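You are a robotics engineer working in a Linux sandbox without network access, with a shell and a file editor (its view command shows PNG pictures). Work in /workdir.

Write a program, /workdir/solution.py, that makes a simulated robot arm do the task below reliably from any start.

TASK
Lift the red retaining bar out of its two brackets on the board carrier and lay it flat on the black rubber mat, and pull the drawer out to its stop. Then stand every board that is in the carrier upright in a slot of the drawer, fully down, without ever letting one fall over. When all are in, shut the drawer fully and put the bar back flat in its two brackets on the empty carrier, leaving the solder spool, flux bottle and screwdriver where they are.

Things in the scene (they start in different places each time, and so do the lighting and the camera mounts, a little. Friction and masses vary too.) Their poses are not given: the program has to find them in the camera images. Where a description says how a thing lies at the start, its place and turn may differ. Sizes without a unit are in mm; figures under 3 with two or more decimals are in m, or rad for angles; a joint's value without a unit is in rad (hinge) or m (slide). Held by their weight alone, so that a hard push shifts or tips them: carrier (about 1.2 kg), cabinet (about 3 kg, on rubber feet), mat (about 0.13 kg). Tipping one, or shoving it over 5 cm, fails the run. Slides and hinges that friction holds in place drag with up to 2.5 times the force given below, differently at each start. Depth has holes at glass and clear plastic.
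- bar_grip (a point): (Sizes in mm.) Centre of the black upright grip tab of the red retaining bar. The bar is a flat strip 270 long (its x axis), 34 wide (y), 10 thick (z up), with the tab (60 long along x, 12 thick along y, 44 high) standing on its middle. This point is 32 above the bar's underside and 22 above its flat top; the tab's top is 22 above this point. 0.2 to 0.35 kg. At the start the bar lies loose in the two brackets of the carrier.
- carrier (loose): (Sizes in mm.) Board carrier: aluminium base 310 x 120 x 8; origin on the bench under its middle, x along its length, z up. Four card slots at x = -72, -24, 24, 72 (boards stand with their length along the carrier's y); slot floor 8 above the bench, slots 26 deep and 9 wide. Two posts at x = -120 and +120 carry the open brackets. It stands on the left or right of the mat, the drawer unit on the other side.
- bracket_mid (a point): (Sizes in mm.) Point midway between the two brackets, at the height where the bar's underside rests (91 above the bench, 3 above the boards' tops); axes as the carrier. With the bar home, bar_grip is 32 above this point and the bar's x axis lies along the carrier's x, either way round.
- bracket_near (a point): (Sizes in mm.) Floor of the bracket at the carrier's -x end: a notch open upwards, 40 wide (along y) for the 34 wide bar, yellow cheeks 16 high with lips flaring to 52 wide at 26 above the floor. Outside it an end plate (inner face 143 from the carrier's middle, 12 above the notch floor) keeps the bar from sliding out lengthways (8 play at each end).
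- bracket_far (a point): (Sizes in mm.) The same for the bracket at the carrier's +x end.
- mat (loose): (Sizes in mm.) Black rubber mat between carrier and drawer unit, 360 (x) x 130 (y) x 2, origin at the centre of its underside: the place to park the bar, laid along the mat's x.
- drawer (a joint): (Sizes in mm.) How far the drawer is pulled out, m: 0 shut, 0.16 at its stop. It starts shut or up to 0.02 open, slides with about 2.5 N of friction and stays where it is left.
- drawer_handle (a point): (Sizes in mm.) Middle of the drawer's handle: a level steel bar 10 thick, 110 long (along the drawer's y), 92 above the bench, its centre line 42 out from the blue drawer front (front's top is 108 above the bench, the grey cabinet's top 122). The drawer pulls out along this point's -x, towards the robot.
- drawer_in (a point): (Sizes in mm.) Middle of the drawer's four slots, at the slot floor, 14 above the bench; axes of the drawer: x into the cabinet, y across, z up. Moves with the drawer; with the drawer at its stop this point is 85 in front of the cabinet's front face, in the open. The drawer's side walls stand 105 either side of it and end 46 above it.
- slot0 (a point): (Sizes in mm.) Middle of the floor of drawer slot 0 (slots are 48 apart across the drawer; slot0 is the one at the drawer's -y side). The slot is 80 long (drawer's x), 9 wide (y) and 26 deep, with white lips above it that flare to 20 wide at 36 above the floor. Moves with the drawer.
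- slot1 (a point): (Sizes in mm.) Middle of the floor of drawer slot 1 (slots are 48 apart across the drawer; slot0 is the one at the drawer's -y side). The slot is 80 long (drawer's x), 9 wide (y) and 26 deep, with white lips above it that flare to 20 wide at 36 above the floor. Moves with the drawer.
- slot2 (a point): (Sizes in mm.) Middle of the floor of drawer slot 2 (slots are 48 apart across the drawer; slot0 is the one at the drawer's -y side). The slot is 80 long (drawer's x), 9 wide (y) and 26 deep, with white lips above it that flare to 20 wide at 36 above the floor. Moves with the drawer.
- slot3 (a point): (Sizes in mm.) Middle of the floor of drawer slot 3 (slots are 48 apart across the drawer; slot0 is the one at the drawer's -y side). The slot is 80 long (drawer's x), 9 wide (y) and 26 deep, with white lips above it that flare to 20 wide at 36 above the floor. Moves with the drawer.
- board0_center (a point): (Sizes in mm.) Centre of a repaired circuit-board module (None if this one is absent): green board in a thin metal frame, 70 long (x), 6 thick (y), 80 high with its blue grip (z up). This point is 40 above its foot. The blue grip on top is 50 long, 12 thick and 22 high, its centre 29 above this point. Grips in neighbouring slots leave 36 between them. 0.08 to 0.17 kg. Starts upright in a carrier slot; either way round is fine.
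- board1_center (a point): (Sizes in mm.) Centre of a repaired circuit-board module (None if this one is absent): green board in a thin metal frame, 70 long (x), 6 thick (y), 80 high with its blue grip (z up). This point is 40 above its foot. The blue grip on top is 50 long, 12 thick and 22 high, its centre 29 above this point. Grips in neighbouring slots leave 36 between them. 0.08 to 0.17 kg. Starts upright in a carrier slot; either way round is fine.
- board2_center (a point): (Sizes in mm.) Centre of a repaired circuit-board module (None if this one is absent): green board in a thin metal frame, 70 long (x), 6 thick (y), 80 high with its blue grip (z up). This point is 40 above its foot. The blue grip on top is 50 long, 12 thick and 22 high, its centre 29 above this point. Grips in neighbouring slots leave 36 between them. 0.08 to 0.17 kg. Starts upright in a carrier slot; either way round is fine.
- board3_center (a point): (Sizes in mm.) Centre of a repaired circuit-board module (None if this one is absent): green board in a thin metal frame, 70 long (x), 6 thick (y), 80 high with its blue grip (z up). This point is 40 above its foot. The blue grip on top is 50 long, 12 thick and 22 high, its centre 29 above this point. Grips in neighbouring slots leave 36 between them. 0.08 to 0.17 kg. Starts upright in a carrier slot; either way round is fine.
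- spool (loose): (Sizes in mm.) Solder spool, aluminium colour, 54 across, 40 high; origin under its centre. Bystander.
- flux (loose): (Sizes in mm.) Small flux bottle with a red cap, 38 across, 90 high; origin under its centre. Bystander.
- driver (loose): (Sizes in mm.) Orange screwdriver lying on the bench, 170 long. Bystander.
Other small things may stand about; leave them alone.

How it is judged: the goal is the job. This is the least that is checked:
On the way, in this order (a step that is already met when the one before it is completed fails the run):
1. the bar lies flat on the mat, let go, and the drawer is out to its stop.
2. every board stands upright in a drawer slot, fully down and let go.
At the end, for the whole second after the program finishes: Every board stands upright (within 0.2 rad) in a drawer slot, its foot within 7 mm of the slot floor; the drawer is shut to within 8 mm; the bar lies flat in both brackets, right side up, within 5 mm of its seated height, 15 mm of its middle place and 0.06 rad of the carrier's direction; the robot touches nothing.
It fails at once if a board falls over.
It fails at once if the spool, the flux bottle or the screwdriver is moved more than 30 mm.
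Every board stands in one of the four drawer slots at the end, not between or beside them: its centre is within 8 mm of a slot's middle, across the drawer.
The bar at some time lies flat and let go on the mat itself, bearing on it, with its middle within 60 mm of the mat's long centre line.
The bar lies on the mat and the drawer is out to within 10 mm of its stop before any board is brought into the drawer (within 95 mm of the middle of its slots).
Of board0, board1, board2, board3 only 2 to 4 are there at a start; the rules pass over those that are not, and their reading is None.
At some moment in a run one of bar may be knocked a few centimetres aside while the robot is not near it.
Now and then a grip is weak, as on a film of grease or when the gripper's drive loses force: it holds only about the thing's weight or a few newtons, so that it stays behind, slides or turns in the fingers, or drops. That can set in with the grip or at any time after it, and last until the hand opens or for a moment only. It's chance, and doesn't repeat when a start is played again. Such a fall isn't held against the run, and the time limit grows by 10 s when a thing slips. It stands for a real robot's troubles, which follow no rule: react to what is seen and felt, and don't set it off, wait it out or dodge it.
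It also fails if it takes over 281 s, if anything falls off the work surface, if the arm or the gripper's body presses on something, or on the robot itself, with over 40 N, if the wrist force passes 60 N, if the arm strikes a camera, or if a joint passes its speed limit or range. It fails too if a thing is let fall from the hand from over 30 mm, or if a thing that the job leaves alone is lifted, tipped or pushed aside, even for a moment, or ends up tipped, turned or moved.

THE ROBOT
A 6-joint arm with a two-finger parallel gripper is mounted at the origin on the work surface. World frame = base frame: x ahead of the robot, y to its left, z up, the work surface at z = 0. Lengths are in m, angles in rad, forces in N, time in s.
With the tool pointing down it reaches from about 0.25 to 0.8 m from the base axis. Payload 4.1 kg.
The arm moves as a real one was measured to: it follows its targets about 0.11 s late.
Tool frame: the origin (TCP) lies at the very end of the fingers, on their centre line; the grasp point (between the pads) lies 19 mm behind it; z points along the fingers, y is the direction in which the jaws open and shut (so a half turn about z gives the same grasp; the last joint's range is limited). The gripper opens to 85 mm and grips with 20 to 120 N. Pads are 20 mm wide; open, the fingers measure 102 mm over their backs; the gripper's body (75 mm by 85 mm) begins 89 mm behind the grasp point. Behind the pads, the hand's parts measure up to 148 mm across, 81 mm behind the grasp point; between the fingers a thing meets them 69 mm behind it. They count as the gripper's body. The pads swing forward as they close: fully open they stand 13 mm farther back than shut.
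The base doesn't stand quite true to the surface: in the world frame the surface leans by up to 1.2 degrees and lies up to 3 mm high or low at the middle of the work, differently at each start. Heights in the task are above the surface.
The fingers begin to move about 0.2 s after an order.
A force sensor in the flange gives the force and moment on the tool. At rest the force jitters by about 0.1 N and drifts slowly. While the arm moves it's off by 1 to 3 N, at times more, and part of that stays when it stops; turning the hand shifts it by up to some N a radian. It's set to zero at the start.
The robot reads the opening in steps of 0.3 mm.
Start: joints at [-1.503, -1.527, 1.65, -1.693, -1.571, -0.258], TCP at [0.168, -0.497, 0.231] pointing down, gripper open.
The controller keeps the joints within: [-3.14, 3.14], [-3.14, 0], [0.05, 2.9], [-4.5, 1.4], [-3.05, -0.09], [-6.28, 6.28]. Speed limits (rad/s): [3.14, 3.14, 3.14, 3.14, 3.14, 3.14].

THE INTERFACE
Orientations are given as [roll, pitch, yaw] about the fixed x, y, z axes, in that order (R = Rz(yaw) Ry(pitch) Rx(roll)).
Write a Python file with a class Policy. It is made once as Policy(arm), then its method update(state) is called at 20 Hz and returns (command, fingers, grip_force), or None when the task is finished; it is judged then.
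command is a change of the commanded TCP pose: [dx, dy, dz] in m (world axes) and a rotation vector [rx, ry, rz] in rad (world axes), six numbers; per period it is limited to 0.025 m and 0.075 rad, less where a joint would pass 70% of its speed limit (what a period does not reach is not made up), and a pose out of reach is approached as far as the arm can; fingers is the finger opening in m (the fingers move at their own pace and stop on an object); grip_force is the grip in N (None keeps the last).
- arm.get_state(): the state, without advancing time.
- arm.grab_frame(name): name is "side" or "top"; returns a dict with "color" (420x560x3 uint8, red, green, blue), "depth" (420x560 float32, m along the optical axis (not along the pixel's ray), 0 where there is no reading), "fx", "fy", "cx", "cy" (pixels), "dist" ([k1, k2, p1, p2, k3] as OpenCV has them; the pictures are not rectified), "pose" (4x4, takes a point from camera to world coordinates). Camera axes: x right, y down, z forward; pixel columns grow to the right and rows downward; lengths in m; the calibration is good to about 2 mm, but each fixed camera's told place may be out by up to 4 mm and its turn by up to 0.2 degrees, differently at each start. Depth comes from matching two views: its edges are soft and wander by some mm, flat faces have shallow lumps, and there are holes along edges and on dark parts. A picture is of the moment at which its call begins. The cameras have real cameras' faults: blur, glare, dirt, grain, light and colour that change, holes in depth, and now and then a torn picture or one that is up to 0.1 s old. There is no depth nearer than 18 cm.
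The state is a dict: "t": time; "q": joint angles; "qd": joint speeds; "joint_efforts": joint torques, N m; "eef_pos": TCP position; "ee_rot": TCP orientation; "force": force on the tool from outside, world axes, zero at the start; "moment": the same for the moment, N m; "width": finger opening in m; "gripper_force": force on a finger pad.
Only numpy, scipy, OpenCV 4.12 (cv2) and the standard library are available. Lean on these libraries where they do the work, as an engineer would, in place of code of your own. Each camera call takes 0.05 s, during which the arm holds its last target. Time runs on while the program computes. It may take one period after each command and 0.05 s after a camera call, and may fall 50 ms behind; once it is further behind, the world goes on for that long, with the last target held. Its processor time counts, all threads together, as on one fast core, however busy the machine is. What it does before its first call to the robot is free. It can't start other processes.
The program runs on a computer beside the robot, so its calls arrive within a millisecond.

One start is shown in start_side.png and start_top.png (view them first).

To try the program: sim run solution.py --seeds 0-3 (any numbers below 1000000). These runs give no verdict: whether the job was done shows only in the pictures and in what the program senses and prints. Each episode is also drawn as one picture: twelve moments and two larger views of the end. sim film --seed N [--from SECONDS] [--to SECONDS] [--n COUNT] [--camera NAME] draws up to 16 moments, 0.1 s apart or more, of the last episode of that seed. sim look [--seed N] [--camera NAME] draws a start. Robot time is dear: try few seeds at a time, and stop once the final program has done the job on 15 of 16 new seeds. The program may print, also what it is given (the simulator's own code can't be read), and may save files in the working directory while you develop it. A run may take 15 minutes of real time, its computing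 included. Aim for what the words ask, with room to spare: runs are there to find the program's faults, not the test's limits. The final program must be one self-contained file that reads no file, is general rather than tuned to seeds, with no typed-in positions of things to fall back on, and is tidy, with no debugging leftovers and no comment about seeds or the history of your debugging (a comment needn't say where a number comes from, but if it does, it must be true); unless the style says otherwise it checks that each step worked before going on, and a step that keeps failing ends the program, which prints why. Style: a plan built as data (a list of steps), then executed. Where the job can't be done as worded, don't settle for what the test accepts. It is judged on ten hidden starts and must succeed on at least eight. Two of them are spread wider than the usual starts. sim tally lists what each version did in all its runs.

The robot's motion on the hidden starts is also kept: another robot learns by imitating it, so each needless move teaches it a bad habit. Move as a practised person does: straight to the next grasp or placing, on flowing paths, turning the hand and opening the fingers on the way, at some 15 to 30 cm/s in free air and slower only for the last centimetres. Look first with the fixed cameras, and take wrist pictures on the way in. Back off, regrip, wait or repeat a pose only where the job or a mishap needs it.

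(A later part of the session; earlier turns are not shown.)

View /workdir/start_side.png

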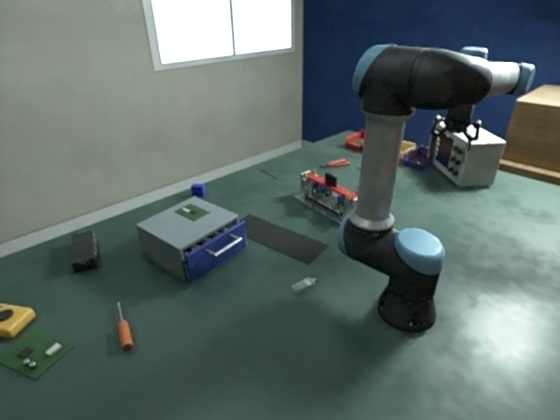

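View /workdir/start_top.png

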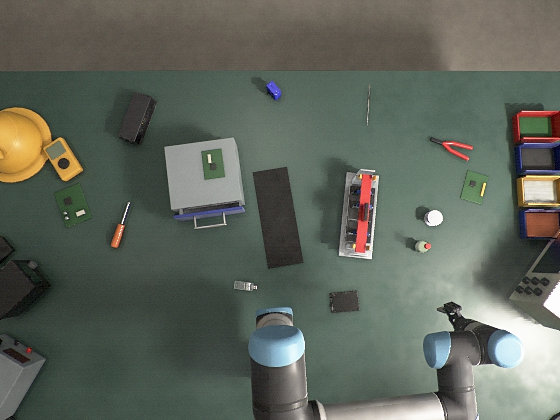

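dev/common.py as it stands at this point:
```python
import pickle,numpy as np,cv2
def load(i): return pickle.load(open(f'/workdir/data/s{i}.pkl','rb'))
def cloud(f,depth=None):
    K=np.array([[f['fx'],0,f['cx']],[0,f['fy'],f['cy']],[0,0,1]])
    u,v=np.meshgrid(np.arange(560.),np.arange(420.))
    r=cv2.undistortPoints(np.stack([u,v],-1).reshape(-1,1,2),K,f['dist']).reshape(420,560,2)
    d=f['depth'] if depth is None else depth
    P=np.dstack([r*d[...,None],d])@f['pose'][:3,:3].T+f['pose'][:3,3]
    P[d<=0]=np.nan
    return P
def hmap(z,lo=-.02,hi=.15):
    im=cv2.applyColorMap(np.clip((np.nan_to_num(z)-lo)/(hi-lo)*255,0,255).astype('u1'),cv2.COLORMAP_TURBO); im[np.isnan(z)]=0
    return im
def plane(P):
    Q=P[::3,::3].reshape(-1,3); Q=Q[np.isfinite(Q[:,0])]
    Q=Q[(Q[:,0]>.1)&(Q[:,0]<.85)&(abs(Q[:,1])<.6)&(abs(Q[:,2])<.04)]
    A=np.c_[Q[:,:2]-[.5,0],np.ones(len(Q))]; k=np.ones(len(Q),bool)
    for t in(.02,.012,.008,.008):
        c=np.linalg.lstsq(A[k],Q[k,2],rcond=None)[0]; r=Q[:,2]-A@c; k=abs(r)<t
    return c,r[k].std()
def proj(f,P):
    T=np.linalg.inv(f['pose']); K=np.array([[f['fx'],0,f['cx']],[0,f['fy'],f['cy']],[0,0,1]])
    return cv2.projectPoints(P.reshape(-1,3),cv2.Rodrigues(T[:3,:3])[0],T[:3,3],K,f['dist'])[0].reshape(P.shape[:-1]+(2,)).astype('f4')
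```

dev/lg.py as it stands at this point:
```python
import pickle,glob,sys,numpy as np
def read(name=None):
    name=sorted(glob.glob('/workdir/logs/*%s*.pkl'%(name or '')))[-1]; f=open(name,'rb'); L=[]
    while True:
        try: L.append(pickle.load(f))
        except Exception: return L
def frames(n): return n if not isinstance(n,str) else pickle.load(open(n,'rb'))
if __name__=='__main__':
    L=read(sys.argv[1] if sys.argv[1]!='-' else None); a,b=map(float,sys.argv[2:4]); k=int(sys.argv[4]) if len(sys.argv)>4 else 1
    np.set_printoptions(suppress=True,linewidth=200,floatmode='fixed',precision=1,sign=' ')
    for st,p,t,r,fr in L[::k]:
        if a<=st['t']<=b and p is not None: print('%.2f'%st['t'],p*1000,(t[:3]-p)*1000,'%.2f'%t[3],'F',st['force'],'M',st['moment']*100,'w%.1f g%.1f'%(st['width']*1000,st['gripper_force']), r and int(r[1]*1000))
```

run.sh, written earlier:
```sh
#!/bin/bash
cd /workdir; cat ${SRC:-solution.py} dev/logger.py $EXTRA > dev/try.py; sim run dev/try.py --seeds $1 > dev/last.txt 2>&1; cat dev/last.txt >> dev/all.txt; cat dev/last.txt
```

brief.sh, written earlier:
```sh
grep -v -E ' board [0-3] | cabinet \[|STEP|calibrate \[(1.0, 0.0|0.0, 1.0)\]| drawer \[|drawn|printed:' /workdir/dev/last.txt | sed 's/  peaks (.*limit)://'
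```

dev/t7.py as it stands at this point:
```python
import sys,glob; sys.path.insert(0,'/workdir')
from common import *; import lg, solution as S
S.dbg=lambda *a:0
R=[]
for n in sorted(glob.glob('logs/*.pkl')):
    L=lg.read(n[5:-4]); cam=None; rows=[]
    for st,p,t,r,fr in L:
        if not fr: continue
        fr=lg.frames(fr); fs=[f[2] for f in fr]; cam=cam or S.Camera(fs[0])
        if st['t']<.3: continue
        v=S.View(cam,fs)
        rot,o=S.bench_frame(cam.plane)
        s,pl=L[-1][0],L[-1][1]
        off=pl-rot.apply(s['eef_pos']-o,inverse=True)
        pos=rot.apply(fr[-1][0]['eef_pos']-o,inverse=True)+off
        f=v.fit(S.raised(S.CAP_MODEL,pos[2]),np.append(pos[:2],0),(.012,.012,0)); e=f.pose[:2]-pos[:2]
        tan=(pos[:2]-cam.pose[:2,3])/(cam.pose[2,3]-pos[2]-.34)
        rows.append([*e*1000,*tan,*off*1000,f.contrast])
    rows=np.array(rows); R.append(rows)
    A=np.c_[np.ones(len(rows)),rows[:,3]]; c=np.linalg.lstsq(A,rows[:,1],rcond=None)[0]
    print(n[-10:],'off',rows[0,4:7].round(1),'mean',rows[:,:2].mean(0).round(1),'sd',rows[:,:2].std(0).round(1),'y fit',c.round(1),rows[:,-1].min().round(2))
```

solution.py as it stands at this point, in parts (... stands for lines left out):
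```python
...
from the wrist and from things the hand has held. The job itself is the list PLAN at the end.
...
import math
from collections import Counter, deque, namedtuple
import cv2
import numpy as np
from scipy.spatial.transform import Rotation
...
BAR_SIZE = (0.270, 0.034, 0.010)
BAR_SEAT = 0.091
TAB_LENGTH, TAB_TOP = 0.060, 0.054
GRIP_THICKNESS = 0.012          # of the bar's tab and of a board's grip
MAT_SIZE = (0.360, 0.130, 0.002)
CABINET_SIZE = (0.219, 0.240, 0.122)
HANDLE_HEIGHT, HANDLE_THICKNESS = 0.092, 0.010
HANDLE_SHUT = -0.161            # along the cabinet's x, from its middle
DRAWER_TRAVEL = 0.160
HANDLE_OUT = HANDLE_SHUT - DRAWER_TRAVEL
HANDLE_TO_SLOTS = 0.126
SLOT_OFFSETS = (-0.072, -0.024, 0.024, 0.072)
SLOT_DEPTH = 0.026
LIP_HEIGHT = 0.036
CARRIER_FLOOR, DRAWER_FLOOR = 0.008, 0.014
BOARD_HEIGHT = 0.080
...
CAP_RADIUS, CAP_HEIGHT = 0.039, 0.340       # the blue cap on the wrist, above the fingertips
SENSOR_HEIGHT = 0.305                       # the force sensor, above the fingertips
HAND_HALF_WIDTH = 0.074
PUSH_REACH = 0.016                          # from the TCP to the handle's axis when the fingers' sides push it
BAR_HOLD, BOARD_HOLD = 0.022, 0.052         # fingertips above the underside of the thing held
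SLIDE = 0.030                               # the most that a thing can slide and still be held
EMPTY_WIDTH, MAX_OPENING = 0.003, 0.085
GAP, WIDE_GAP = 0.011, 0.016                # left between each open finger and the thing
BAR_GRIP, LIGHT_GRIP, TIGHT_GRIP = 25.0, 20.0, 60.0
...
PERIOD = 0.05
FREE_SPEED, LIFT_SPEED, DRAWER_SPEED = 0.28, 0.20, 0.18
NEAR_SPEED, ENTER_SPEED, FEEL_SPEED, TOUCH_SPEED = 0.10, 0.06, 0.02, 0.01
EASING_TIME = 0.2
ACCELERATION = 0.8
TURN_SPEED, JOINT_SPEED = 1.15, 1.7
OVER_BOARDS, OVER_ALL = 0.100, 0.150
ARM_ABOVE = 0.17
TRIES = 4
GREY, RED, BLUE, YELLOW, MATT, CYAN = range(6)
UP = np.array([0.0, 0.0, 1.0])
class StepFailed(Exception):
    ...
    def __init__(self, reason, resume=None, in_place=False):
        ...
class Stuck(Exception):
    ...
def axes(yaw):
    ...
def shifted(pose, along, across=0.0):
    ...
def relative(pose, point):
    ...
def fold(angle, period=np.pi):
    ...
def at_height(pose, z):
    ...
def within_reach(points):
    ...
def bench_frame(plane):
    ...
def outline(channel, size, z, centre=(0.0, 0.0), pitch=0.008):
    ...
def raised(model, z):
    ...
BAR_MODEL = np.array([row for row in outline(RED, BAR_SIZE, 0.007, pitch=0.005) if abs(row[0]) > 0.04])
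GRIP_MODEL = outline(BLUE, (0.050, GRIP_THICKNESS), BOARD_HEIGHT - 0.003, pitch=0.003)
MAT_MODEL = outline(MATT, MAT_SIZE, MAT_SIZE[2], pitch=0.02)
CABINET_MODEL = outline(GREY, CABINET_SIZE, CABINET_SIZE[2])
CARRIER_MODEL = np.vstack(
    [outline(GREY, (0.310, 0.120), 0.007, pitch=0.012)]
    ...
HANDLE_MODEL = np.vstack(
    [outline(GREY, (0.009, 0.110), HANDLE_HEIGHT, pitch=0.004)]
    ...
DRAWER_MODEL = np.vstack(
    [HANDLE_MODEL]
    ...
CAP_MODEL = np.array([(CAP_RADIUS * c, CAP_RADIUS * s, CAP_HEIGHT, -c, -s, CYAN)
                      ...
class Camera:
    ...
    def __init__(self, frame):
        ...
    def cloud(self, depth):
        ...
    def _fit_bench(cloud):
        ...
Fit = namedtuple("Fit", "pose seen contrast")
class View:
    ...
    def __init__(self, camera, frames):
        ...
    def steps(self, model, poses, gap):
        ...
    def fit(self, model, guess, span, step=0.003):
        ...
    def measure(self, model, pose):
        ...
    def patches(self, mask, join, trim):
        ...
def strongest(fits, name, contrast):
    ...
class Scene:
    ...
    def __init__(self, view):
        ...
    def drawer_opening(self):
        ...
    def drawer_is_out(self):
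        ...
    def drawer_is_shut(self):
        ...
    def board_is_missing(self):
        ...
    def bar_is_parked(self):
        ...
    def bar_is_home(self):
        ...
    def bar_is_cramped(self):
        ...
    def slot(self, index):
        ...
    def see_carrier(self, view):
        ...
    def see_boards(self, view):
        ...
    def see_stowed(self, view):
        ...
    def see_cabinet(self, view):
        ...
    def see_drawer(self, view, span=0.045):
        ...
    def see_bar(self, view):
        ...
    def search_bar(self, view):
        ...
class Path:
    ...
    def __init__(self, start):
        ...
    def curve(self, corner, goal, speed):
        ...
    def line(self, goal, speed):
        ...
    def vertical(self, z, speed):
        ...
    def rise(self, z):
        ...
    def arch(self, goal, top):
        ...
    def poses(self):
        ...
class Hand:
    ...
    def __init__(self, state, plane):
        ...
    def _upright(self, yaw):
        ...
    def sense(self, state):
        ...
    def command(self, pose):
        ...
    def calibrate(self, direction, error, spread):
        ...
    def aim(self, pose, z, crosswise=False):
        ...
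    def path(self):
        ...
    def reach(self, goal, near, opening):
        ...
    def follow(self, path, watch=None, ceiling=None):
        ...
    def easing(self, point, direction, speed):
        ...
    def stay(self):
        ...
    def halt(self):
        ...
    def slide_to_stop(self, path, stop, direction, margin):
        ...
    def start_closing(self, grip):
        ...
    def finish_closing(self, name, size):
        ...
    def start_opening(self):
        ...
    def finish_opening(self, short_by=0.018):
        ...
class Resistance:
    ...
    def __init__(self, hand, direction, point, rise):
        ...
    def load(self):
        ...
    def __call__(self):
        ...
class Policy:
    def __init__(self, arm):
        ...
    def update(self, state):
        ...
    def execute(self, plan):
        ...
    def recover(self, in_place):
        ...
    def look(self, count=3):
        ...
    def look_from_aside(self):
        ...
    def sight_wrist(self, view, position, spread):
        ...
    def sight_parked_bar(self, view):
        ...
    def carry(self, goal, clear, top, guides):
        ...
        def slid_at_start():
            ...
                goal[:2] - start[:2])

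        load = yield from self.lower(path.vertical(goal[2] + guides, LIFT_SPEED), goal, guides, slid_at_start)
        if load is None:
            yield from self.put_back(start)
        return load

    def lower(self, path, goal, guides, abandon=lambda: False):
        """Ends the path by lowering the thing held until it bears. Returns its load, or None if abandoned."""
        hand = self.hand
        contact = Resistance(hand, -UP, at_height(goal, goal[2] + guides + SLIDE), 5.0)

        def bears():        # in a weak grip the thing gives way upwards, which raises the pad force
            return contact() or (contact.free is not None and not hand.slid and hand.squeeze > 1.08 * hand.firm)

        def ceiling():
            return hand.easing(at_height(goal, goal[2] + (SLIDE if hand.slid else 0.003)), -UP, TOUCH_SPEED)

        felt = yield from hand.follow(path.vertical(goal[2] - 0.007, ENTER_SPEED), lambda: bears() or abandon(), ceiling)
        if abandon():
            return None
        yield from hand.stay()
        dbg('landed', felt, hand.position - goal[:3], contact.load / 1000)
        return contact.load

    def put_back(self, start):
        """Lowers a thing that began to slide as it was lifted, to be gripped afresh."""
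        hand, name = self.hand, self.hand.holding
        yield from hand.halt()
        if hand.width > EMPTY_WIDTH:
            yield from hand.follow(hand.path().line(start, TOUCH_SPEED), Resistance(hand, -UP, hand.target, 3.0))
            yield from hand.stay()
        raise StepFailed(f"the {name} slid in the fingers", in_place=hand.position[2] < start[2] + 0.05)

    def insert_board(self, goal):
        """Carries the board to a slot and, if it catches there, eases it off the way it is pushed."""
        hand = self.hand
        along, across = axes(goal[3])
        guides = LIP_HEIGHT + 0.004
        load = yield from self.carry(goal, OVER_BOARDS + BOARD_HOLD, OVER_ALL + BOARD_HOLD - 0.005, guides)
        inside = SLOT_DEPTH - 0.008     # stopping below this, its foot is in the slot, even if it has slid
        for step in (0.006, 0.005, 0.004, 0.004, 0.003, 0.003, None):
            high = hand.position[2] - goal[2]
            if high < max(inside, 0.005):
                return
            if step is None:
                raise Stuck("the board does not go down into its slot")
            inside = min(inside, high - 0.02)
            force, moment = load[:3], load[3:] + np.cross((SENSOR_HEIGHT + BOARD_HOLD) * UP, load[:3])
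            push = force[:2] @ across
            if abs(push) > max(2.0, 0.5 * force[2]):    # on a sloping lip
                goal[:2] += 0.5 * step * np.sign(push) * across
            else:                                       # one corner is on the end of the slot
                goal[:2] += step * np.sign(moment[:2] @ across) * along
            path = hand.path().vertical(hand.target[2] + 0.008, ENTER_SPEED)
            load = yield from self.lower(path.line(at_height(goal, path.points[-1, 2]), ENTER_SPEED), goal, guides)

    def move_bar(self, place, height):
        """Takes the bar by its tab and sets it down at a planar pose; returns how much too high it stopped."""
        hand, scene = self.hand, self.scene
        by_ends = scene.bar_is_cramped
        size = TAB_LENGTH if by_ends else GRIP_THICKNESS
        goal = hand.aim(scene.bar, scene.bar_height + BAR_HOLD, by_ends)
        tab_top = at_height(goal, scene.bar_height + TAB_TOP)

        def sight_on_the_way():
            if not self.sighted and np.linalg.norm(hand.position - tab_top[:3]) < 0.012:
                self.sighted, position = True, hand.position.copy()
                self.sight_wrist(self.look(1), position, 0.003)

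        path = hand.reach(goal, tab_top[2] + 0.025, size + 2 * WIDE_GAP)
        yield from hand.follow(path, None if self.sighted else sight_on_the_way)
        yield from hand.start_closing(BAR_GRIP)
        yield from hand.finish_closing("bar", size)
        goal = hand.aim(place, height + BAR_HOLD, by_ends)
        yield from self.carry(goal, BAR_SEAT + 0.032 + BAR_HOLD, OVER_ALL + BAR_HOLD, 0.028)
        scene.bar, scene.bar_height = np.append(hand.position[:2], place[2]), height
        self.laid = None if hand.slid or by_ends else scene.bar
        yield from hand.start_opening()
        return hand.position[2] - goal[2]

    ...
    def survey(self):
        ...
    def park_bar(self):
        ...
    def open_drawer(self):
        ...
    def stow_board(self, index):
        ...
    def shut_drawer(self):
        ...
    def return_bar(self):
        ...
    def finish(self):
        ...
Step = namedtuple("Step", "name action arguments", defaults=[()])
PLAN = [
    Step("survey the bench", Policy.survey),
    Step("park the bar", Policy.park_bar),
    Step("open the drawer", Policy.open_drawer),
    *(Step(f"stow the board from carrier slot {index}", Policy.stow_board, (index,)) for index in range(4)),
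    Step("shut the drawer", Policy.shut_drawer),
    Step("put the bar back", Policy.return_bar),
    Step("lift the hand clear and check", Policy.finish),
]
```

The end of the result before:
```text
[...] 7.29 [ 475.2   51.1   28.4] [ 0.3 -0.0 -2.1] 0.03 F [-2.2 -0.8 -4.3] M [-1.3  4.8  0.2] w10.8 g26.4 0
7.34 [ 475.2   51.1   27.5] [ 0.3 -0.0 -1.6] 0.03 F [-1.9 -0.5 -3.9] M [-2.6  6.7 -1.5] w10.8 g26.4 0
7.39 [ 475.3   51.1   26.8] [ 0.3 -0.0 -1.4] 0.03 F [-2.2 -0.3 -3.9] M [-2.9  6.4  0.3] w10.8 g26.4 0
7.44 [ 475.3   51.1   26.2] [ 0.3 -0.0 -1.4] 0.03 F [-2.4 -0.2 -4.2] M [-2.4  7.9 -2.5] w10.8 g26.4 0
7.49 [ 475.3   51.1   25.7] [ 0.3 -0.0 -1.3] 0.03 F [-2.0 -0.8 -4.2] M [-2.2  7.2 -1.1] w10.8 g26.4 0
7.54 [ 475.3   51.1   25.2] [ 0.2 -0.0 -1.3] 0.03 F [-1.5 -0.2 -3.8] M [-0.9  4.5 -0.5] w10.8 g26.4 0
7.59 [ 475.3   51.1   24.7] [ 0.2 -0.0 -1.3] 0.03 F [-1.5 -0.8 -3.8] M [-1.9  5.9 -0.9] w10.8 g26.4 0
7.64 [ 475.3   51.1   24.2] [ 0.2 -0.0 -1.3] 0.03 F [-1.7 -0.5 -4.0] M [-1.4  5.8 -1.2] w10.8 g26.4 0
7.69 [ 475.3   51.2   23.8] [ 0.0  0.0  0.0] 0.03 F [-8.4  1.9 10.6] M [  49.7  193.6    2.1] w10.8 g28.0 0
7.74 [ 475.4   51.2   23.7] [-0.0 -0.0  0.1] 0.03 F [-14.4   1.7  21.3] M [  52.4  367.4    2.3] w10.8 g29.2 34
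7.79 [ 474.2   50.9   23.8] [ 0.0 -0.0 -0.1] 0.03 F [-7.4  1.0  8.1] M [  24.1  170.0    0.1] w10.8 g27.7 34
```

```bash
cd /workdir; python3 - <<'E'
s=open('solution.py').read()
def rep(a,b):
    global s
    assert s.count(a)==1,(s.count(a),a); s=s.replace(a,b)
def between(a,b,new):
    global s
    i=s.index(a); j=s.index(b,i) if b else len(s); s=s[:i]+new+s[j:]
between('    def lower(','    def put_back','''    def lower(self, path, goal, guides, abandon=lambda: False):
        """Ends the path by lowering the thing held until it bears. Returns its load, or None if abandoned."""
        hand = self.hand
        contact = Resistance(hand, -UP, at_height(goal, goal[2] + guides), 5.0)

        def done():
            if hand.slid:       # it may hang lower in the fingers
                contact.point = at_height(goal, goal[2] + guides + SLIDE)[:3]
            return contact() or abandon()

        def ceiling():
            return hand.easing(at_height(goal, goal[2] + (SLIDE if hand.slid else 0.003)), -UP, TOUCH_SPEED)

        felt = yield from hand.follow(path.vertical(goal[2] - 0.007, ENTER_SPEED), done, ceiling)
        if abandon():
            return None
        load = contact.load
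        yield from hand.stay()
        dbg('landed', felt, hand.position - goal[:3], (load + contact.load) / 2000)
        return (load + contact.load) / 2

''')
rep('''            path = hand.path().vertical(hand.target[2] + 0.008, ENTER_SPEED)
            load = yield from self.lower(path.line(at_height(goal, path.points[-1, 2]), ENTER_SPEED), goal, guides)
''','''            free = hand.target[2] + 0.015
            yield from hand.follow(hand.path().curve(at_height(hand.target, free), at_height(goal, free), ENTER_SPEED))
            load = yield from self.lower(hand.path(), goal, guides)
''')
rep('OVER_ALL + BAR_HOLD, 0.028)','OVER_ALL + BAR_HOLD, 0.026)')
open('solution.py','w').write(s)
E
EXTRA=dev/inject.py dev/run.sh 7 >/dev/null; grep -v -E ' board [0-3] | cabinet \[|STEP|-35.0|calibrate' dev/last.txt; dev/run.sh 12-15 >/dev/null; sed -i 's/| drawer/|stowed| drawer/; s/calibrate \\\[(1.0, 0.0|0.0, 1.0)\\\]/calibrate \\[(1.0, 0.0|0.0, 1.0)\\]/' dev/brief.sh; bash dev/brief.sh
```

```text
seed 7: ran (61.98 s, 0.63 s of it while the program computed)
  peaks (forces smoothed over 0.04 s; joint_speed as a share of its limit): {'wrist_N': 16.61, 'joint_speed': 0.3}
  printed:
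    log /workdir/logs/1799217941867370619
    4.44 cap [-2.3, -4.2] 0.18
    8.71 landed True [-0.1, 0.0, -0.2] [-7.1, -0.1, 16.9, 0.0, 2.3, -0.0]
    8.76 cap [-2.3, 1.8] 0.21
    11.76 bar [3.0, -0.0] [2.8] 1.0 0.77
    13.97 drawer [-321.0, -1.2] [3.7, -1.2] [6.5] 0.65 0.44
    13.97 pulled True [160.0]
    13.97 bar [-60.3, 29.6] [3.8] 1.0 0.95
    17.18 drawer [-321.0, -1.2] [0.0, 0.0] [6.5] 1.0 0.37
    17.18 stowed 0 [-28.1, -7.2] 1.0 0.0
    17.18 stowed 1 [27.6, 5.3] 1.0 0.0
    17.18 stowed 3 [-9.7, 12.6] 1.0 0.0
    17.58 INJECT [7.0, 0.0]
    22.38 landed True [0.2, -0.0, -6.8] [-0.0, 0.4, 5.2, 0.2, 0.0, -0.0]
    25.43 drawer [-321.0, -1.2] [0.0, 0.0] [9.1] 1.0 0.35
    25.43 stowed 0 [0.1, -9.0] 1.0 0.0
    25.43 stowed 1 [27.6, 10.2] 1.0 0.0
    25.43 stowed 3 [-3.0, -0.5] 1.0 0.65
    25.83 INJECT [-8.0, 5.0]
    29.13 landed True [0.1, 0.9, 27.3] [-0.0, 7.5, 6.6, 2.7, 0.2, -0.1]
    30.03 landed True [0.6, -0.2, 21.9] [-2.4, 2.5, 14.8, 0.9, 0.5, -0.2]
    31.53 landed True [0.2, 0.2, 1.2] [-0.3, 3.3, 7.8, 1.1, 0.3, -0.1]
    34.68 drawer [-314.5, -0.7] [6.5, 0.4] [3.9] 1.0 0.33
    34.68 stowed 0 [9.5, 2.5] 1.0 0.0
    34.68 stowed 1 [18.0, 8.5] 1.0 0.0
    34.68 stowed 2 [2.0, -0.0] 1.0 0.66
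    34.68 stowed 3 [-3.5, 0.0] 1.0 0.65
    35.08 INJECT [0.0, -6.0]
    38.58 landed True [0.5, -1.2, 24.8] [1.3, -6.8, 3.0, -2.5, -0.4, -0.0]
    40.23 landed True [0.2, -0.5, -0.1] [-1.3, -1.2, 10.0, -0.5, 0.5, -0.1]
    43.53 drawer [-314.5, -1.2] [-0.0, -0.5] [10.4] 1.0 0.3
    43.53 stowed 0 [9.0, 2.3] 1.0 0.01
    43.53 stowed 1 [3.0, 1.8] 1.0 0.64
    43.53 stowed 2 [2.5, -0.7] 1.0 0.65
    43.53 stowed 3 [-3.0, -0.5] 1.0 0.64
    43.93 INJECT [9.0, -4.0]
    47.63 landed True [0.3, -0.7, 21.7] [1.9, -3.4, 4.1, -1.4, -0.4, -0.2]
    48.43 landed True [0.2, -0.2, 22.8] [0.8, 0.6, 7.9, 0.1, 0.3, -0.0]
    50.08 landed True [0.1, -0.2, 0.1] [-0.9, -0.5, 7.0, 0.1, 0.3, 0.0]
    53.38 pushed True [-0.9]
    53.38 bar [0.0, 0.0] [0.0] 1.0 0.96
    59.63 landed True [0.2, 0.1, 0.7] [-0.9, -0.4, 6.3, -0.2, -0.3, -0.0]
    60.53 drawer [-160.8, -1.2] [-0.7, -1.2] [0.0] 1.0 0.28
    60.53 final bar [-1.3, -2.3] 0.53 0.83
    Done.
seed 7 drawn, picture: /workdir/pics/film_29_7.png
1 run
seed 12: ran (58.88 s, 0.17 s of it while the program computed)
 {'wrist_N': 16.32, 'joint_speed': 0.25}
    log /workdir/logs/1799218069067223369
    4.03 cap [-0.5, -0.5] 0.16
    8.18 landed True [-0.1, 0.1, 0.4] [-7.9, 2.8, 17.0, 0.6, 2.5, -0.0]
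    8.22 cap [-1.8, 1.8] 0.19
    11.18 bar [0.1, 2.4] [1.9] 1.0 0.93
    11.18 calibrate [0.23, 0.97] [2.4] total [-1.0, 2.7]
    13.22 calibrate [-0.99, 0.12] [-2.5] total [1.1, 2.3]
    13.22 pulled True [158.9]
    13.22 bar [15.1, 39.4] [-4.7] 1.0 0.9
    21.32 landed True [0.3, -0.3, 1.0] [-1.5, 1.0, 10.7, 0.3, 0.3, -0.0]
    29.43 landed True [0.1, -0.2, 1.2] [-1.7, 1.2, 7.8, 0.2, 0.2, -0.0]
    37.88 landed True [0.2, -0.2, 1.3] [-1.3, -0.4, 7.4, 0.3, 0.2, 0.0]
    46.67 landed True [0.1, -0.2, 1.3] [-1.4, 1.2, 8.6, 0.2, 0.2, -0.0]
    50.12 pushed True [-0.9]
    50.12 bar [0.0, 0.0] [0.0] 1.0 0.95
    56.52 landed True [0.1, 0.0, -0.3] [-2.0, 0.1, 9.6, -0.2, 0.5, -0.0]
    57.42 final bar [0.7, -1.7] 0.41 0.98
    Done.
seed 13: ran (39.55 s, 0.6 s of it while the program computed)
 {'wrist_N': 23.3, 'joint_speed': 0.47}
    log /workdir/logs/1799218069283873379
    4.14 cap [1.8, 1.2] 0.17
    8.24 landed True [-0.2, 0.1, -0.3] [-6.5, 1.0, 12.2, 0.2, 1.8, -0.0]
    8.29 cap [-0.5, -0.5] 0.19
    11.14 bar [1.0, 1.0] [1.9] 1.0 0.81
    11.14 calibrate [-0.01, 1.0] [1.0] total [1.0, 1.4]
    13.37 calibrate [-0.99, 0.15] [-3.5] total [3.9, 1.3]
    13.37 pulled True [160.8]
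    13.37 bar [0.0, 0.0] [0.0] 1.0 0.88
    20.62 landed True [0.3, -0.2, -0.1] [-2.0, 0.2, 11.1, 0.3, 0.6, 0.0]
    27.95 landed True [0.1, -0.1, 0.2] [-1.7, 1.4, 8.9, 0.2, 0.5, -0.0]
    31.25 pushed True [-0.6]
    31.25 bar [0.0, 0.3] [0.0] 1.0 0.85
    37.20 landed True [0.1, 0.1, 0.4] [-3.6, -0.9, 11.5, -0.3, 0.7, -0.0]
    38.10 final bar [-0.0, -1.4] 0.49 0.87
    Done.
seed 14: ran (57.86 s, 0.66 s of it while the program computed)
 {'wrist_N': 12.14, 'joint_speed': 0.26}
    log /workdir/logs/1799218070955324232
    4.12 cap [-4.2, 3.5] 0.16
    8.22 landed True [-0.2, 0.0, -0.3] [-5.9, 0.2, 13.2, -0.1, 1.8, -0.0]
    8.27 cap [-0.7, 1.2] 0.18
    11.27 bar [0.6, 0.3] [1.9] 1.0 0.7
    11.27 calibrate [0.13, 0.99] [0.3] total [-3.5, 3.5]
    13.37 calibrate [-1.0, -0.07] [-2.7] total [-1.2, 3.3]
    13.37 pulled True [159.7]
    13.37 bar [0.0, 0.0] [0.0] 1.0 0.75
    21.29 landed True [0.2, -0.1, -0.6] [-2.1, 1.0, 10.3, 0.4, 0.6, -0.0]
    29.20 landed True [0.2, -0.1, -0.7] [-1.7, 0.3, 10.1, 0.4, 0.5, -0.0]
    37.36 landed True [0.1, -0.1, -0.7] [-1.6, 0.5, 8.6, 0.4, 0.5, -0.0]
    45.91 landed True [0.1, -0.1, -0.8] [-0.7, 0.2, 7.7, 0.2, 0.3, -0.0]
    49.26 pushed True [-1.4]
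    49.26 bar [22.3, -52.7] [1.9] 1.0 0.77
    55.51 landed True [0.2, 0.1, 0.4] [-2.4, -0.6, 11.1, -0.3, 0.5, -0.0]
    56.41 final bar [-0.6, -1.7] 0.47 0.89
    Done.
seed 15: ran (55.03 s, 0.58 s of it while the program computed)
 {'wrist_N': 23.78, 'joint_speed': 0.48}
    log /workdir/logs/1799218069311867601
    2.85 cap [-2.3, 0.5] 0.21
    6.85 landed True [-0.1, 0.1, 0.1] [-3.3, 2.0, 9.6, 0.4, 1.0, -0.0]
    6.90 cap [0.5, 1.8] 0.19
    9.80 bar [-1.6, 1.2] [0.0] 1.0 1.01
    9.80 calibrate [0.25, 0.97] [1.2] total [-1.1, 2.5]
    11.74 calibrate [-1.0, 0.04] [1.0] total [-1.9, 2.6]
    11.74 pulled True [161.1]
    11.74 bar [0.0, 0.0] [0.0] 1.0 1.0
    19.25 landed True [0.3, 0.1, -0.6] [-2.4, -0.9, 10.6, -0.1, 0.7, -0.0]
    27.25 landed True [0.2, 0.0, -5.6] [0.1, -0.1, 4.9, -0.0, -0.0, 0.0]
    35.13 landed True [0.1, 0.1, -0.8] [-1.8, 0.2, 8.1, -0.1, 0.4, 0.0]
    43.43 landed True [0.2, 0.1, -1.2] [-2.1, -1.3, 7.4, -0.1, 0.5, -0.0]
    46.83 pushed True [-1.0]
    46.83 bar [-76.8, -36.4] [11.8] 1.0 1.04
    52.68 landed True [0.1, -0.0, 0.2] [-2.2, 1.3, 9.4, 0.5, 0.6, -0.0]
    53.58 final bar [1.8, -0.0] 0.13 0.64
    Done.
4 run
```

```bash
cd /workdir; grep -E 'seed|stowed' dev/last.txt | awk '/seed/||$NF>0.15' | awk '{printf "%s ", $0; if(/seed/) print ""}' | sed 's/  */ /g' | cut -c1-420; cat > dev/plot.py <<'E'
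import sys,cv2,numpy as np,lg
L=[l for l in lg.read(sys.argv[1] if len(sys.argv)>1 else None)]
t=np.array([l[0]['t'] for l in L]); P=np.array([l[0]['eef_pos'] for l in L]); w=np.array([l[0]['width'] for l in L]); F=np.array([l[0]['force'] for l in L]); q=np.array([l[0]['q'] for l in L])
im=np.full((1000,1800,3),255,'u1')
v=np.linalg.norm(np.diff(P,axis=0),axis=1)/np.diff(t)
def pl(x,y,c): cv2.polylines(im,[np.c_[x,y].astype('i4')],False,c,1,cv2.LINE_AA)
k=1780/t[-1]
for s in range(0,int(t[-1]),2): cv2.line(im,(int(s*k),0),(int(s*k),560),(230,230,230)); cv2.putText(im,str(s),(int(s*k),575),0,.4,(0,0,0))
for y in(0,.1,.2,.3): cv2.line(im,(0,int(250-y*800)),(1800,int(250-y*800)),(220,220,220))
pl(t[1:]*k,250-v*800,(200,0,0)); pl(t*k,550-P[:,2]*1100,(0,130,0)); pl(t*k,550-w*1100,(0,0,220)); pl(t*k,400-q[:,5]*30,(150,150,150))
pl(450-P[:,1]*800,1200-P[:,0]*800,(0,0,0)); pl(1350-P[:,1]*900,980-P[:,2]*1500,(0,0,0))
cv2.imwrite('/workdir/dev/o.png',im)
for i in range(1,len(L)):
    if L[i][0]['gripper_force']>15 and L[i-1][0]['gripper_force']<15: print('%.1f'%t[i],(F[i+1]-F[i-3]).round(1),end='; ')
print()
E
for n in 223369 873379 324232 867601; do python3 dev/plot.py $n; done
```

View /workdir/dev/o.png

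```text
seed 12: ran (58.88 s, 0.17 s of it while the program computed) 
 24.62 stowed 3 [0.5, 0.5] 1.0 0.66 32.92 stowed 2 [0.0, 0.7] 1.0 0.64 32.92 stowed 3 [0.7, 0.5] 1.0 0.68 41.52 stowed 1 [0.0, 0.7] 1.0 0.65 41.52 stowed 2 [0.5, 0.7] 1.0 0.63 41.52 stowed 3 [0.5, 0.5] 1.0 0.68 seed 13: ran (39.55 s, 0.6 s of it while the program computed) 
 23.60 stowed 3 [-0.5, -0.5] 1.0 0.58 seed 14: ran (57.86 s, 0.66 s of it while the program computed) 
 24.44 stowed 3 [0.0, -0.5] 1.0 0.55 32.45 stowed 2 [-0.5, -0.5] 1.0 0.53 32.45 stowed 3 [0.0, -0.7] 1.0 0.55 40.81 stowed 1 [0.0, -0.5] 1.0 0.51 40.81 stowed 2 [-0.5, -0.7] 1.0 0.52 40.81 stowed 3 [-0.0, -1.2] 1.0 0.54 seed 15: ran (55.03 s, 0.58 s of it while the program computed) 
 22.20 stowed 0 [1.2, -1.2] 1.0 0.68 30.45 stowed 0 [0.7, -0.7] 1.0 0.58 30.45 stowed 1 [0.7, -0.7] 1.0 0.58 38.43 stowed 0 [1.7, -0.7] 1.0 0.55 38.43 stowed 1 [1.7, -0.5] 1.0 0.54 38.43 stowed 2 [0.7, -1.2] 1.0 0.5 seed 12 drawn, picture: /workdir/pics/film_33_12.png 
seed 13 drawn, picture: /workdir/pics/film_33_13.png 
seed 14 drawn, picture: /workdir/pics/film_33_14.png 
seed 15 drawn, picture: /workdir/pics/film_33_15.png 
5.0 [ 0.3 -0.4  1.8]; 11.5 [0.6 1.  1.4]; 17.0 [-0.1 -0.1  0.8]; 25.0 [0.4 0.4 0.8]; 33.3 [0.  0.2 0.7]; 41.9 [-0.2  0.1  1. ]; 53.4 [-0.1 -0.2  1.3]; 
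5.1 [-0.4  0.3  1.9]; 11.5 [-9.3  2.1  7.6]; 16.6 [0.4 0.2 1. ]; 23.9 [-0.3  0.4  0.6]; 34.1 [-0.9 -0.7  2. ]; 
5.2 [ 0.4 -0.7  0.8]; 11.6 [ 0.6 -0.6  1.1]; 17.0 [0.3 0.5 1.2]; 24.8 [1.6 0.2 0.7]; 32.8 [-0.3 -1.2  1.7]; 41.2 [ 1.5 -0.  -0.1]; 52.4 [-0.6 -0.7  0.4]; 
3.9 [0.5 0.2 1.7]; 10.1 [1.8 1.3 0.9]; 15.2 [-1.3 -0.3  1.1]; 22.6 [-0.5 -0.4  1.2]; 30.8 [ 0.6 -0.6  0.7]; 38.8 [ 0.2 -0.2  1.1]; 49.9 [-0.2 -0.8  1.7];
```

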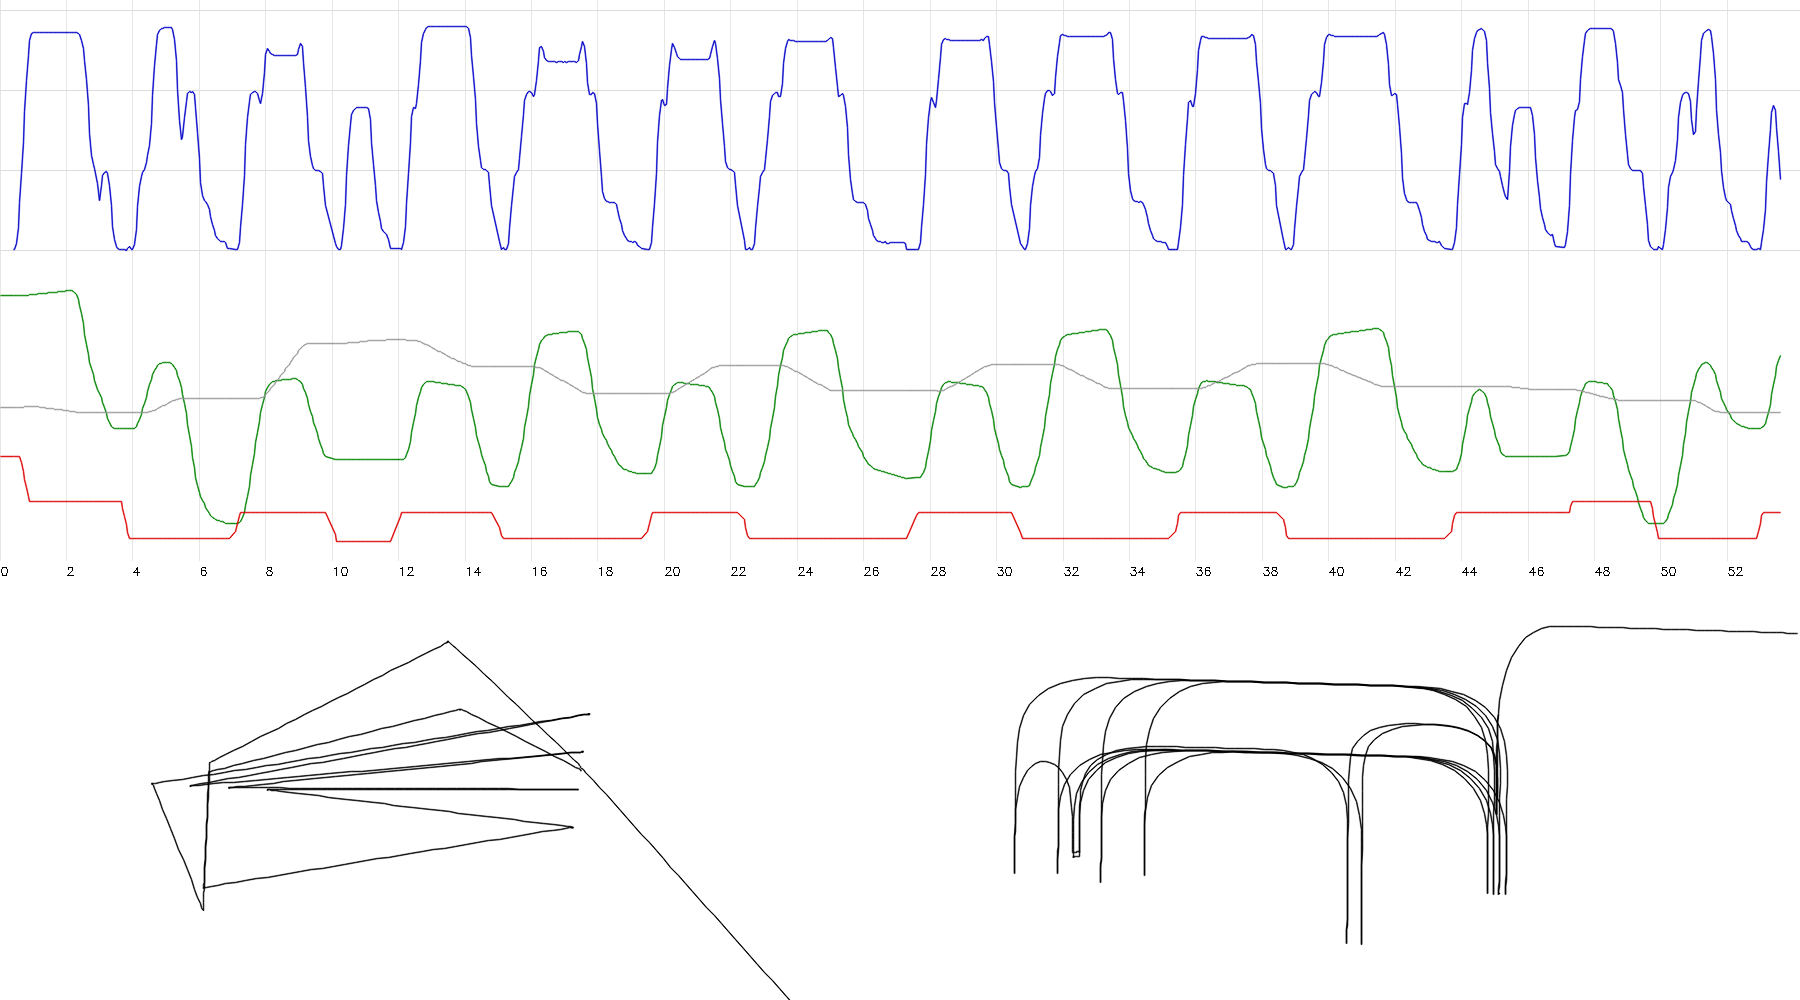

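```bash
cd /workdir; cat > dev/t9.py <<'E'
import sys,glob; sys.path.insert(0,'/workdir')
from common import *; import lg, solution as S
S.dbg=lambda *a:0
A=[];B=[]
for n in sorted(glob.glob('logs/*.pkl')):
    L=lg.read(n[5:-4]); cam=None
    for st,p,t,r,fr in L:
        if not fr: continue
        fr=lg.frames(fr); fs=[f[2] for f in fr]; cam=cam or S.Camera(fs[0]); v=S.View(cam,fs)
        if st['t']<.3: sc=S.Scene(v); continue
        if st['t']<6 or st['t']>L[-1][0]['t']-2: continue
        for o in S.SLOT_OFFSETS:
            slot=S.shifted(sc.carrier,o)+(0,0,np.pi/2); f=v.fit(S.raised(S.GRIP_MODEL,.008),slot,(.006,.004,0),.002)
            if f.seen<.96: continue
            P=np.array([[*S.shifted(slot,x)[:2],.088,1] for x in np.linspace(-.02,.02,9)])@cam.projection.T
            uv=np.round(P[:,:2]/P[:,2:]).astype(int); h=np.nanmedian(v.height[uv[:,1],uv[:,0]])
            (A if f.contrast>.15*sc.vivid else B).append((h,f.contrast/sc.vivid))
for X in(A,B): X=np.array(X); print(len(X),np.nanpercentile(X,[0,5,50,95,100],axis=0).T.round(3),np.isnan(X[:,0]).mean())
E
python3 dev/t9.py 2>&1 | grep -v -i warn; sed -n '/^class Policy/,/def recover/p' solution.py | head -50; wc -l solution.py
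```

```text
121 [[0.068 0.072 0.077 0.082 0.085]
 [0.336 0.417 0.546 0.718 0.753]] 0.0
103 [[ 0.012  0.017  0.025  0.031  0.034]
 [-0.     0.     0.     0.008  0.019]] 0.0
class Policy:
    def __init__(self, arm):
        self.arm = arm
        self.camera = self.scene = self.hand = None
        self.sighted = False    # whether the camera has been compared with the wrist
        self.laid = None        # where the arm put the bar down, until the camera has been compared with it
        self.run = self.execute(PLAN)

    def update(self, state):
        if self.hand:
            self.hand.sense(state)
        return next(self.run, None)

    def execute(self, plan):
        """Runs the steps in turn; after one that fails, recovers and tries again."""
        names = [step.name for step in plan]
        index, failures, mishap = 0, Counter(), None
        while index < len(plan):
            step = plan[index]
            dbg('STEP', step.name)
            try:
                if mishap and self.hand:
                    yield from self.recover(mishap.in_place)
                yield from step.action(self, *step.arguments)
                index, mishap = index + 1, None
            except (StepFailed, Stuck) as failure:
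                failures[step.name] += 1
                if isinstance(failure, Stuck) or failures[step.name] == TRIES:
                    print(f"Giving up at '{step.name}': {failure}.")
                    return
                print(f"'{step.name}' did not work: {failure}. Trying again.")
                index, mishap = names.index(failure.resume or step.name), failure
        print("Done.")

    def recover(self, in_place):
936 solution.py
```

```bash
cd /workdir; cp solution.py dev/v_dbg.py; sed -n 1,130p solution.py; echo ......; sed -n '/^class Scene/,/^class Path/p' solution.py
```

```text
"""Moves the circuit boards from their carrier into the drawer.

Things are found by fitting their outlines to pictures of the top camera. All poses are in the
bench's frame as that camera sees it; the camera's offset from the arm is learnt during the job,
from the wrist and from things the hand has held. The job itself is the list PLAN at the end.
"""
import math
from collections import Counter, deque, namedtuple

import cv2
import numpy as np
from scipy.spatial.transform import Rotation

cv2.setNumThreads(1)

# The things (m). A planar pose is (x, y, yaw); a pose of the hand is (x, y, z, yaw).
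BAR_SIZE = (0.270, 0.034, 0.010)
BAR_SEAT = 0.091
TAB_LENGTH, TAB_TOP = 0.060, 0.054
GRIP_THICKNESS = 0.012          # of the bar's tab and of a board's grip
MAT_SIZE = (0.360, 0.130, 0.002)
CABINET_SIZE = (0.219, 0.240, 0.122)
HANDLE_HEIGHT, HANDLE_THICKNESS = 0.092, 0.010
HANDLE_SHUT = -0.161            # along the cabinet's x, from its middle
DRAWER_TRAVEL = 0.160
HANDLE_OUT = HANDLE_SHUT - DRAWER_TRAVEL
HANDLE_TO_SLOTS = 0.126
SLOT_OFFSETS = (-0.072, -0.024, 0.024, 0.072)
SLOT_DEPTH = 0.026
LIP_HEIGHT = 0.036
CARRIER_FLOOR, DRAWER_FLOOR = 0.008, 0.014
BOARD_HEIGHT = 0.080

# The robot (m, N).
CAP_RADIUS, CAP_HEIGHT = 0.039, 0.340       # the blue cap on the wrist, above the fingertips
SENSOR_HEIGHT = 0.305                       # the force sensor, above the fingertips
HAND_HALF_WIDTH = 0.074
PUSH_REACH = 0.016                          # from the TCP to the handle's axis when the fingers' sides push it
BAR_HOLD, BOARD_HOLD = 0.022, 0.052         # fingertips above the underside of the thing held
SLIDE = 0.030                               # the most that a thing can slide and still be held
EMPTY_WIDTH, MAX_OPENING = 0.003, 0.085
GAP, WIDE_GAP = 0.011, 0.016                # left between each open finger and the thing
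BAR_GRIP, LIGHT_GRIP, TIGHT_GRIP = 25.0, 20.0, 60.0

# Motion (s, m/s, m/s^2, rad/s) and the heights it keeps to (m).
PERIOD = 0.05
FREE_SPEED, LIFT_SPEED, DRAWER_SPEED = 0.28, 0.20, 0.18
NEAR_SPEED, ENTER_SPEED, FEEL_SPEED, TOUCH_SPEED = 0.10, 0.06, 0.02, 0.01
EASING_TIME = 0.2
ACCELERATION = 0.8
TURN_SPEED, JOINT_SPEED = 1.15, 1.7
OVER_BOARDS, OVER_ALL = 0.100, 0.150
ARM_ABOVE = 0.17

TRIES = 4
GREY, RED, BLUE, YELLOW, MATT, CYAN = range(6)
UP = np.array([0.0, 0.0, 1.0])


class StepFailed(Exception):
    """A step did not work.

    resume names the step to go back to, if it is not the same one. in_place says that the thing
    is still where it was, under the hand, so that there is no need to look for it.
    """

    def __init__(self, reason, resume=None, in_place=False):
        super().__init__(reason)
        self.resume, self.in_place = resume, in_place


class Stuck(Exception):
    """The job cannot go on."""


# ---------------------------------------------------------------- geometry

def axes(yaw):
    """Unit x and y axes of a frame turned by yaw."""
    c, s = math.cos(yaw), math.sin(yaw)
    return np.array([[c, s], [-s, c]])


def shifted(pose, along, across=0.0):
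    """A planar pose moved along its own axes."""
    return np.append(pose[:2] + np.array([along, across]) @ axes(pose[2]), pose[2])


def relative(pose, point):
    """A point's coordinates in the frame of a planar pose."""
    return axes(pose[2]) @ (point[:2] - pose[:2])


def fold(angle, period=np.pi):
    """The angle nearest zero that differs from this one by whole periods."""
    return (angle + period / 2) % period - period / 2


def at_height(pose, z):
    return np.array([pose[0], pose[1], z, pose[-1]])


def within_reach(points):
    return (points[..., 0] > 0.15) & (points[..., 0] < 1.0) & (abs(points[..., 1]) < 0.7)


def bench_frame(plane):
    """Rotation and origin, in the world, of the frame that has the plane z = ax + by + c as its z = 0."""
    return Rotation.from_rotvec([plane[1], -plane[0], 0]), plane[2] * UP


# ---------------------------------------------------------------- outlines of the things
# A model has one row (x, y, z, nx, ny, channel) for each point on an edge; in that colour
# channel the picture is brighter on the side to which the normal (nx, ny) points.

def outline(channel, size, z, centre=(0.0, 0.0), pitch=0.008):
    """Model rows of a level rectangle."""
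    corners = np.array([(1, 1), (-1, 1), (-1, -1), (1, -1)]) * np.array(size[:2]) / 2 + centre
    rows = []
    for a, b in zip(np.roll(corners, 1, axis=0), corners):
        length = np.linalg.norm(b - a)
        count = max(1, round(length / pitch))
        rows += [(*(a + (b - a) * (i + 0.5) / count), z, (a[1] - b[1]) / length, (b[0] - a[0]) / length, channel)
                 for i in range(count)]
    return np.array(rows)


def raised(model, z):
    return model + (0, 0, z, 0, 0, 0)

......
class Scene:
    """Where the things are, kept up to date from views."""

    def __init__(self, view):
        tops = view.patches(abs(view.height - CABINET_SIZE[2]) < 0.013, 3, 9)
        self.cabinet = strongest(
            (view.fit(CABINET_MODEL, np.append(pose[:2], fold(pose[2], np.pi / 2)), (0.02, 0.02, 0.12), 0.004)
             for pose, width, _ in tops if width > 0.15), "cabinet", 0.03).pose
        self.handle = strongest(
            [view.fit(HANDLE_MODEL, shifted(self.cabinet, HANDLE_SHUT - 0.01), (0.018, 0.006, 0), 0.002)],
            "drawer's handle", 0.02).pose
        bar = strongest(
            (view.fit(raised(BAR_MODEL, BAR_SEAT), pose, (0.07, 0.03, 0.25), 0.008)
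             for pose, width, _ in view.patches(abs(view.height - 0.11) < 0.04, 11, 3) if width < 0.15), "bar", 0.03)
        self.bar, self.bar_height, self.vivid = bar.pose, BAR_SEAT, bar.contrast
        self.carrier = strongest([view.fit(CARRIER_MODEL, self.bar, (0.009, 0.006, 0.03))], "carrier", 0.03).pose
        between = (self.cabinet + self.carrier) / 2
        self.mat = strongest([view.fit(MAT_MODEL, between, (0.22, 0.18, 0.7), 0.014)], "mat", 0.1).pose
        self.boards = {}        # carrier slot: the pose of its board, or None if it is seen to be empty
        self.taken = set()      # carrier slots from which a board has been lifted
        self.stowed = [False] * len(SLOT_OFFSETS)

    @property
    def drawer_opening(self):
        return HANDLE_SHUT - relative(self.cabinet, self.handle)[0]

    @property
    def drawer_is_out(self):
        return self.drawer_opening > DRAWER_TRAVEL - 0.005

    @property
    def drawer_is_shut(self):
        return self.drawer_opening < 0.005

    @property
    def board_is_missing(self):
        return sum(self.stowed) < sum(self.boards[index] is None for index in self.taken)

    @property
    def bar_is_parked(self):
        ends = [relative(self.mat, shifted(self.bar, x)) for x in (-BAR_SIZE[0] / 2, BAR_SIZE[0] / 2)]
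        return self.bar_height == MAT_SIZE[2] and (np.abs(ends) < (0.24, 0.05)).all()

    @property
    def bar_is_home(self):
        return (self.bar_height == BAR_SEAT and abs(fold(self.bar[2] - self.carrier[2])) < 0.04
                and (abs(relative(self.carrier, self.bar)) < (0.009, 0.005)).all())

    @property
    def bar_is_cramped(self):
        """Whether the hand, opened across the bar, would meet the cabinet or a post of the carrier."""
        unit = shifted(self.cabinet, -self.drawer_opening / 2)
        unit_half = np.array(CABINET_SIZE[:2]) / 2 + (self.drawer_opening / 2 + 0.03, 0)
        boxes = [(unit, unit_half)] + [(shifted(self.carrier, x), (0.045, 0.035)) for x in (-0.13, 0.13)]
        return self.bar_height < BAR_SEAT / 2 and any(
            (abs(relative(box, shifted(self.bar, 0, side))) < half).all()
            for box, half in boxes for side in (-HAND_HALF_WIDTH, HAND_HALF_WIDTH))

    def slot(self, index):
        return shifted(self.handle, HANDLE_TO_SLOTS, SLOT_OFFSETS[index])

    def see_carrier(self, view):
        fit = view.fit(CARRIER_MODEL, self.carrier, (0.009, 0.009, 0.04))
        if fit.seen > 0.6:
            self.carrier = fit.pose

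    def see_boards(self, view):
        self.see_carrier(view)
        if np.linalg.norm(relative(self.carrier, self.bar)) < 0.06:
            return
        for index, offset in enumerate(SLOT_OFFSETS):
            slot = shifted(self.carrier, offset) + (0, 0, np.pi / 2)
            fit = view.fit(raised(GRIP_MODEL, CARRIER_FLOOR), slot, (0.006, 0.004, 0), 0.002)
            dbg('board', index, relative(self.carrier, fit.pose), fit.seen, fit.contrast / self.vivid)
            if fit.seen > 0.95:
                self.boards[index] = fit.pose if fit.contrast > 0.15 * self.vivid else None

    def see_stowed(self, view):
        """Notes which drawer slots have a board standing fully down in them."""
        for index in range(len(SLOT_OFFSETS)):
            fit = view.fit(raised(GRIP_MODEL, DRAWER_FLOOR), self.slot(index), (0.03, 0.009, 0))
            dbg('stowed', index, relative(self.slot(index), fit.pose), fit.seen, fit.contrast / self.vivid)
            if view.measure(raised(GRIP_MODEL, DRAWER_FLOOR), self.slot(index)).seen > 0.95:
                upright = abs(relative(self.slot(index), fit.pose)[0]) < 0.013
                self.stowed[index] = upright and fit.contrast > 0.15 * self.vivid

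    def see_cabinet(self, view):
        fit = view.fit(CABINET_MODEL, self.cabinet, (0.012, 0.009, 0.04))
        dbg('cabinet', relative(self.cabinet, fit.pose), (fit.pose - self.cabinet)[2:], fit.seen)
        if fit.seen > 0.7:
            self.cabinet = fit.pose

    def see_drawer(self, view, span=0.045):
        """Returns whether the drawer was seen."""
        self.see_cabinet(view)
        out = self.drawer_opening > DRAWER_TRAVEL / 2
        model = DRAWER_MODEL if out else HANDLE_MODEL
        guess = shifted(self.cabinet, relative(self.cabinet, self.handle)[0])
        fit = view.fit(model, guess, (span, 0.006, 0.01 * out))
        dbg('drawer', relative(self.cabinet, fit.pose), relative(self.handle, fit.pose), (fit.pose - self.cabinet)[2:], fit.seen, fit.contrast)
        found = min(fit.seen, view.measure(model, guess).seen) > 0.5 and fit.contrast > 0.03
        if found:
            self.handle = fit.pose
        return found

    def see_bar(self, view):
        """Follows the bar through a knock. Returns whether it was seen."""
        fit = view.fit(raised(BAR_MODEL, self.bar_height), self.bar, (0.12, 0.08, 0.6), 0.01)
        dbg('bar', relative(self.bar, fit.pose), (fit.pose - self.bar)[2:], fit.seen, fit.contrast / self.vivid)
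        found = fit.seen > 0.55 and fit.contrast > 0.5 * self.vivid
        if found:
            self.bar = fit.pose
        return found

    def search_bar(self, view):
        """Finds the bar wherever it has fallen."""
        fits = {}
        for pose, _, points in view.patches(view.channels[RED] > 0.5 * self.vivid, 21, 3):
            height = np.median(points[:, 2]) - BAR_SIZE[2]
            height = next((z for z in (MAT_SIZE[2], BAR_SEAT) if abs(height - z) < 0.007), height)
            fits[height] = view.fit(raised(BAR_MODEL, height), pose, (0.07, 0.02, 0.2), 0.006)
        best = strongest(fits.values(), "bar", 0.3 * self.vivid)
        self.bar, self.bar_height = best.pose, next(z for z, fit in fits.items() if fit is best)


# ---------------------------------------------------------------- moving

class Path:
```

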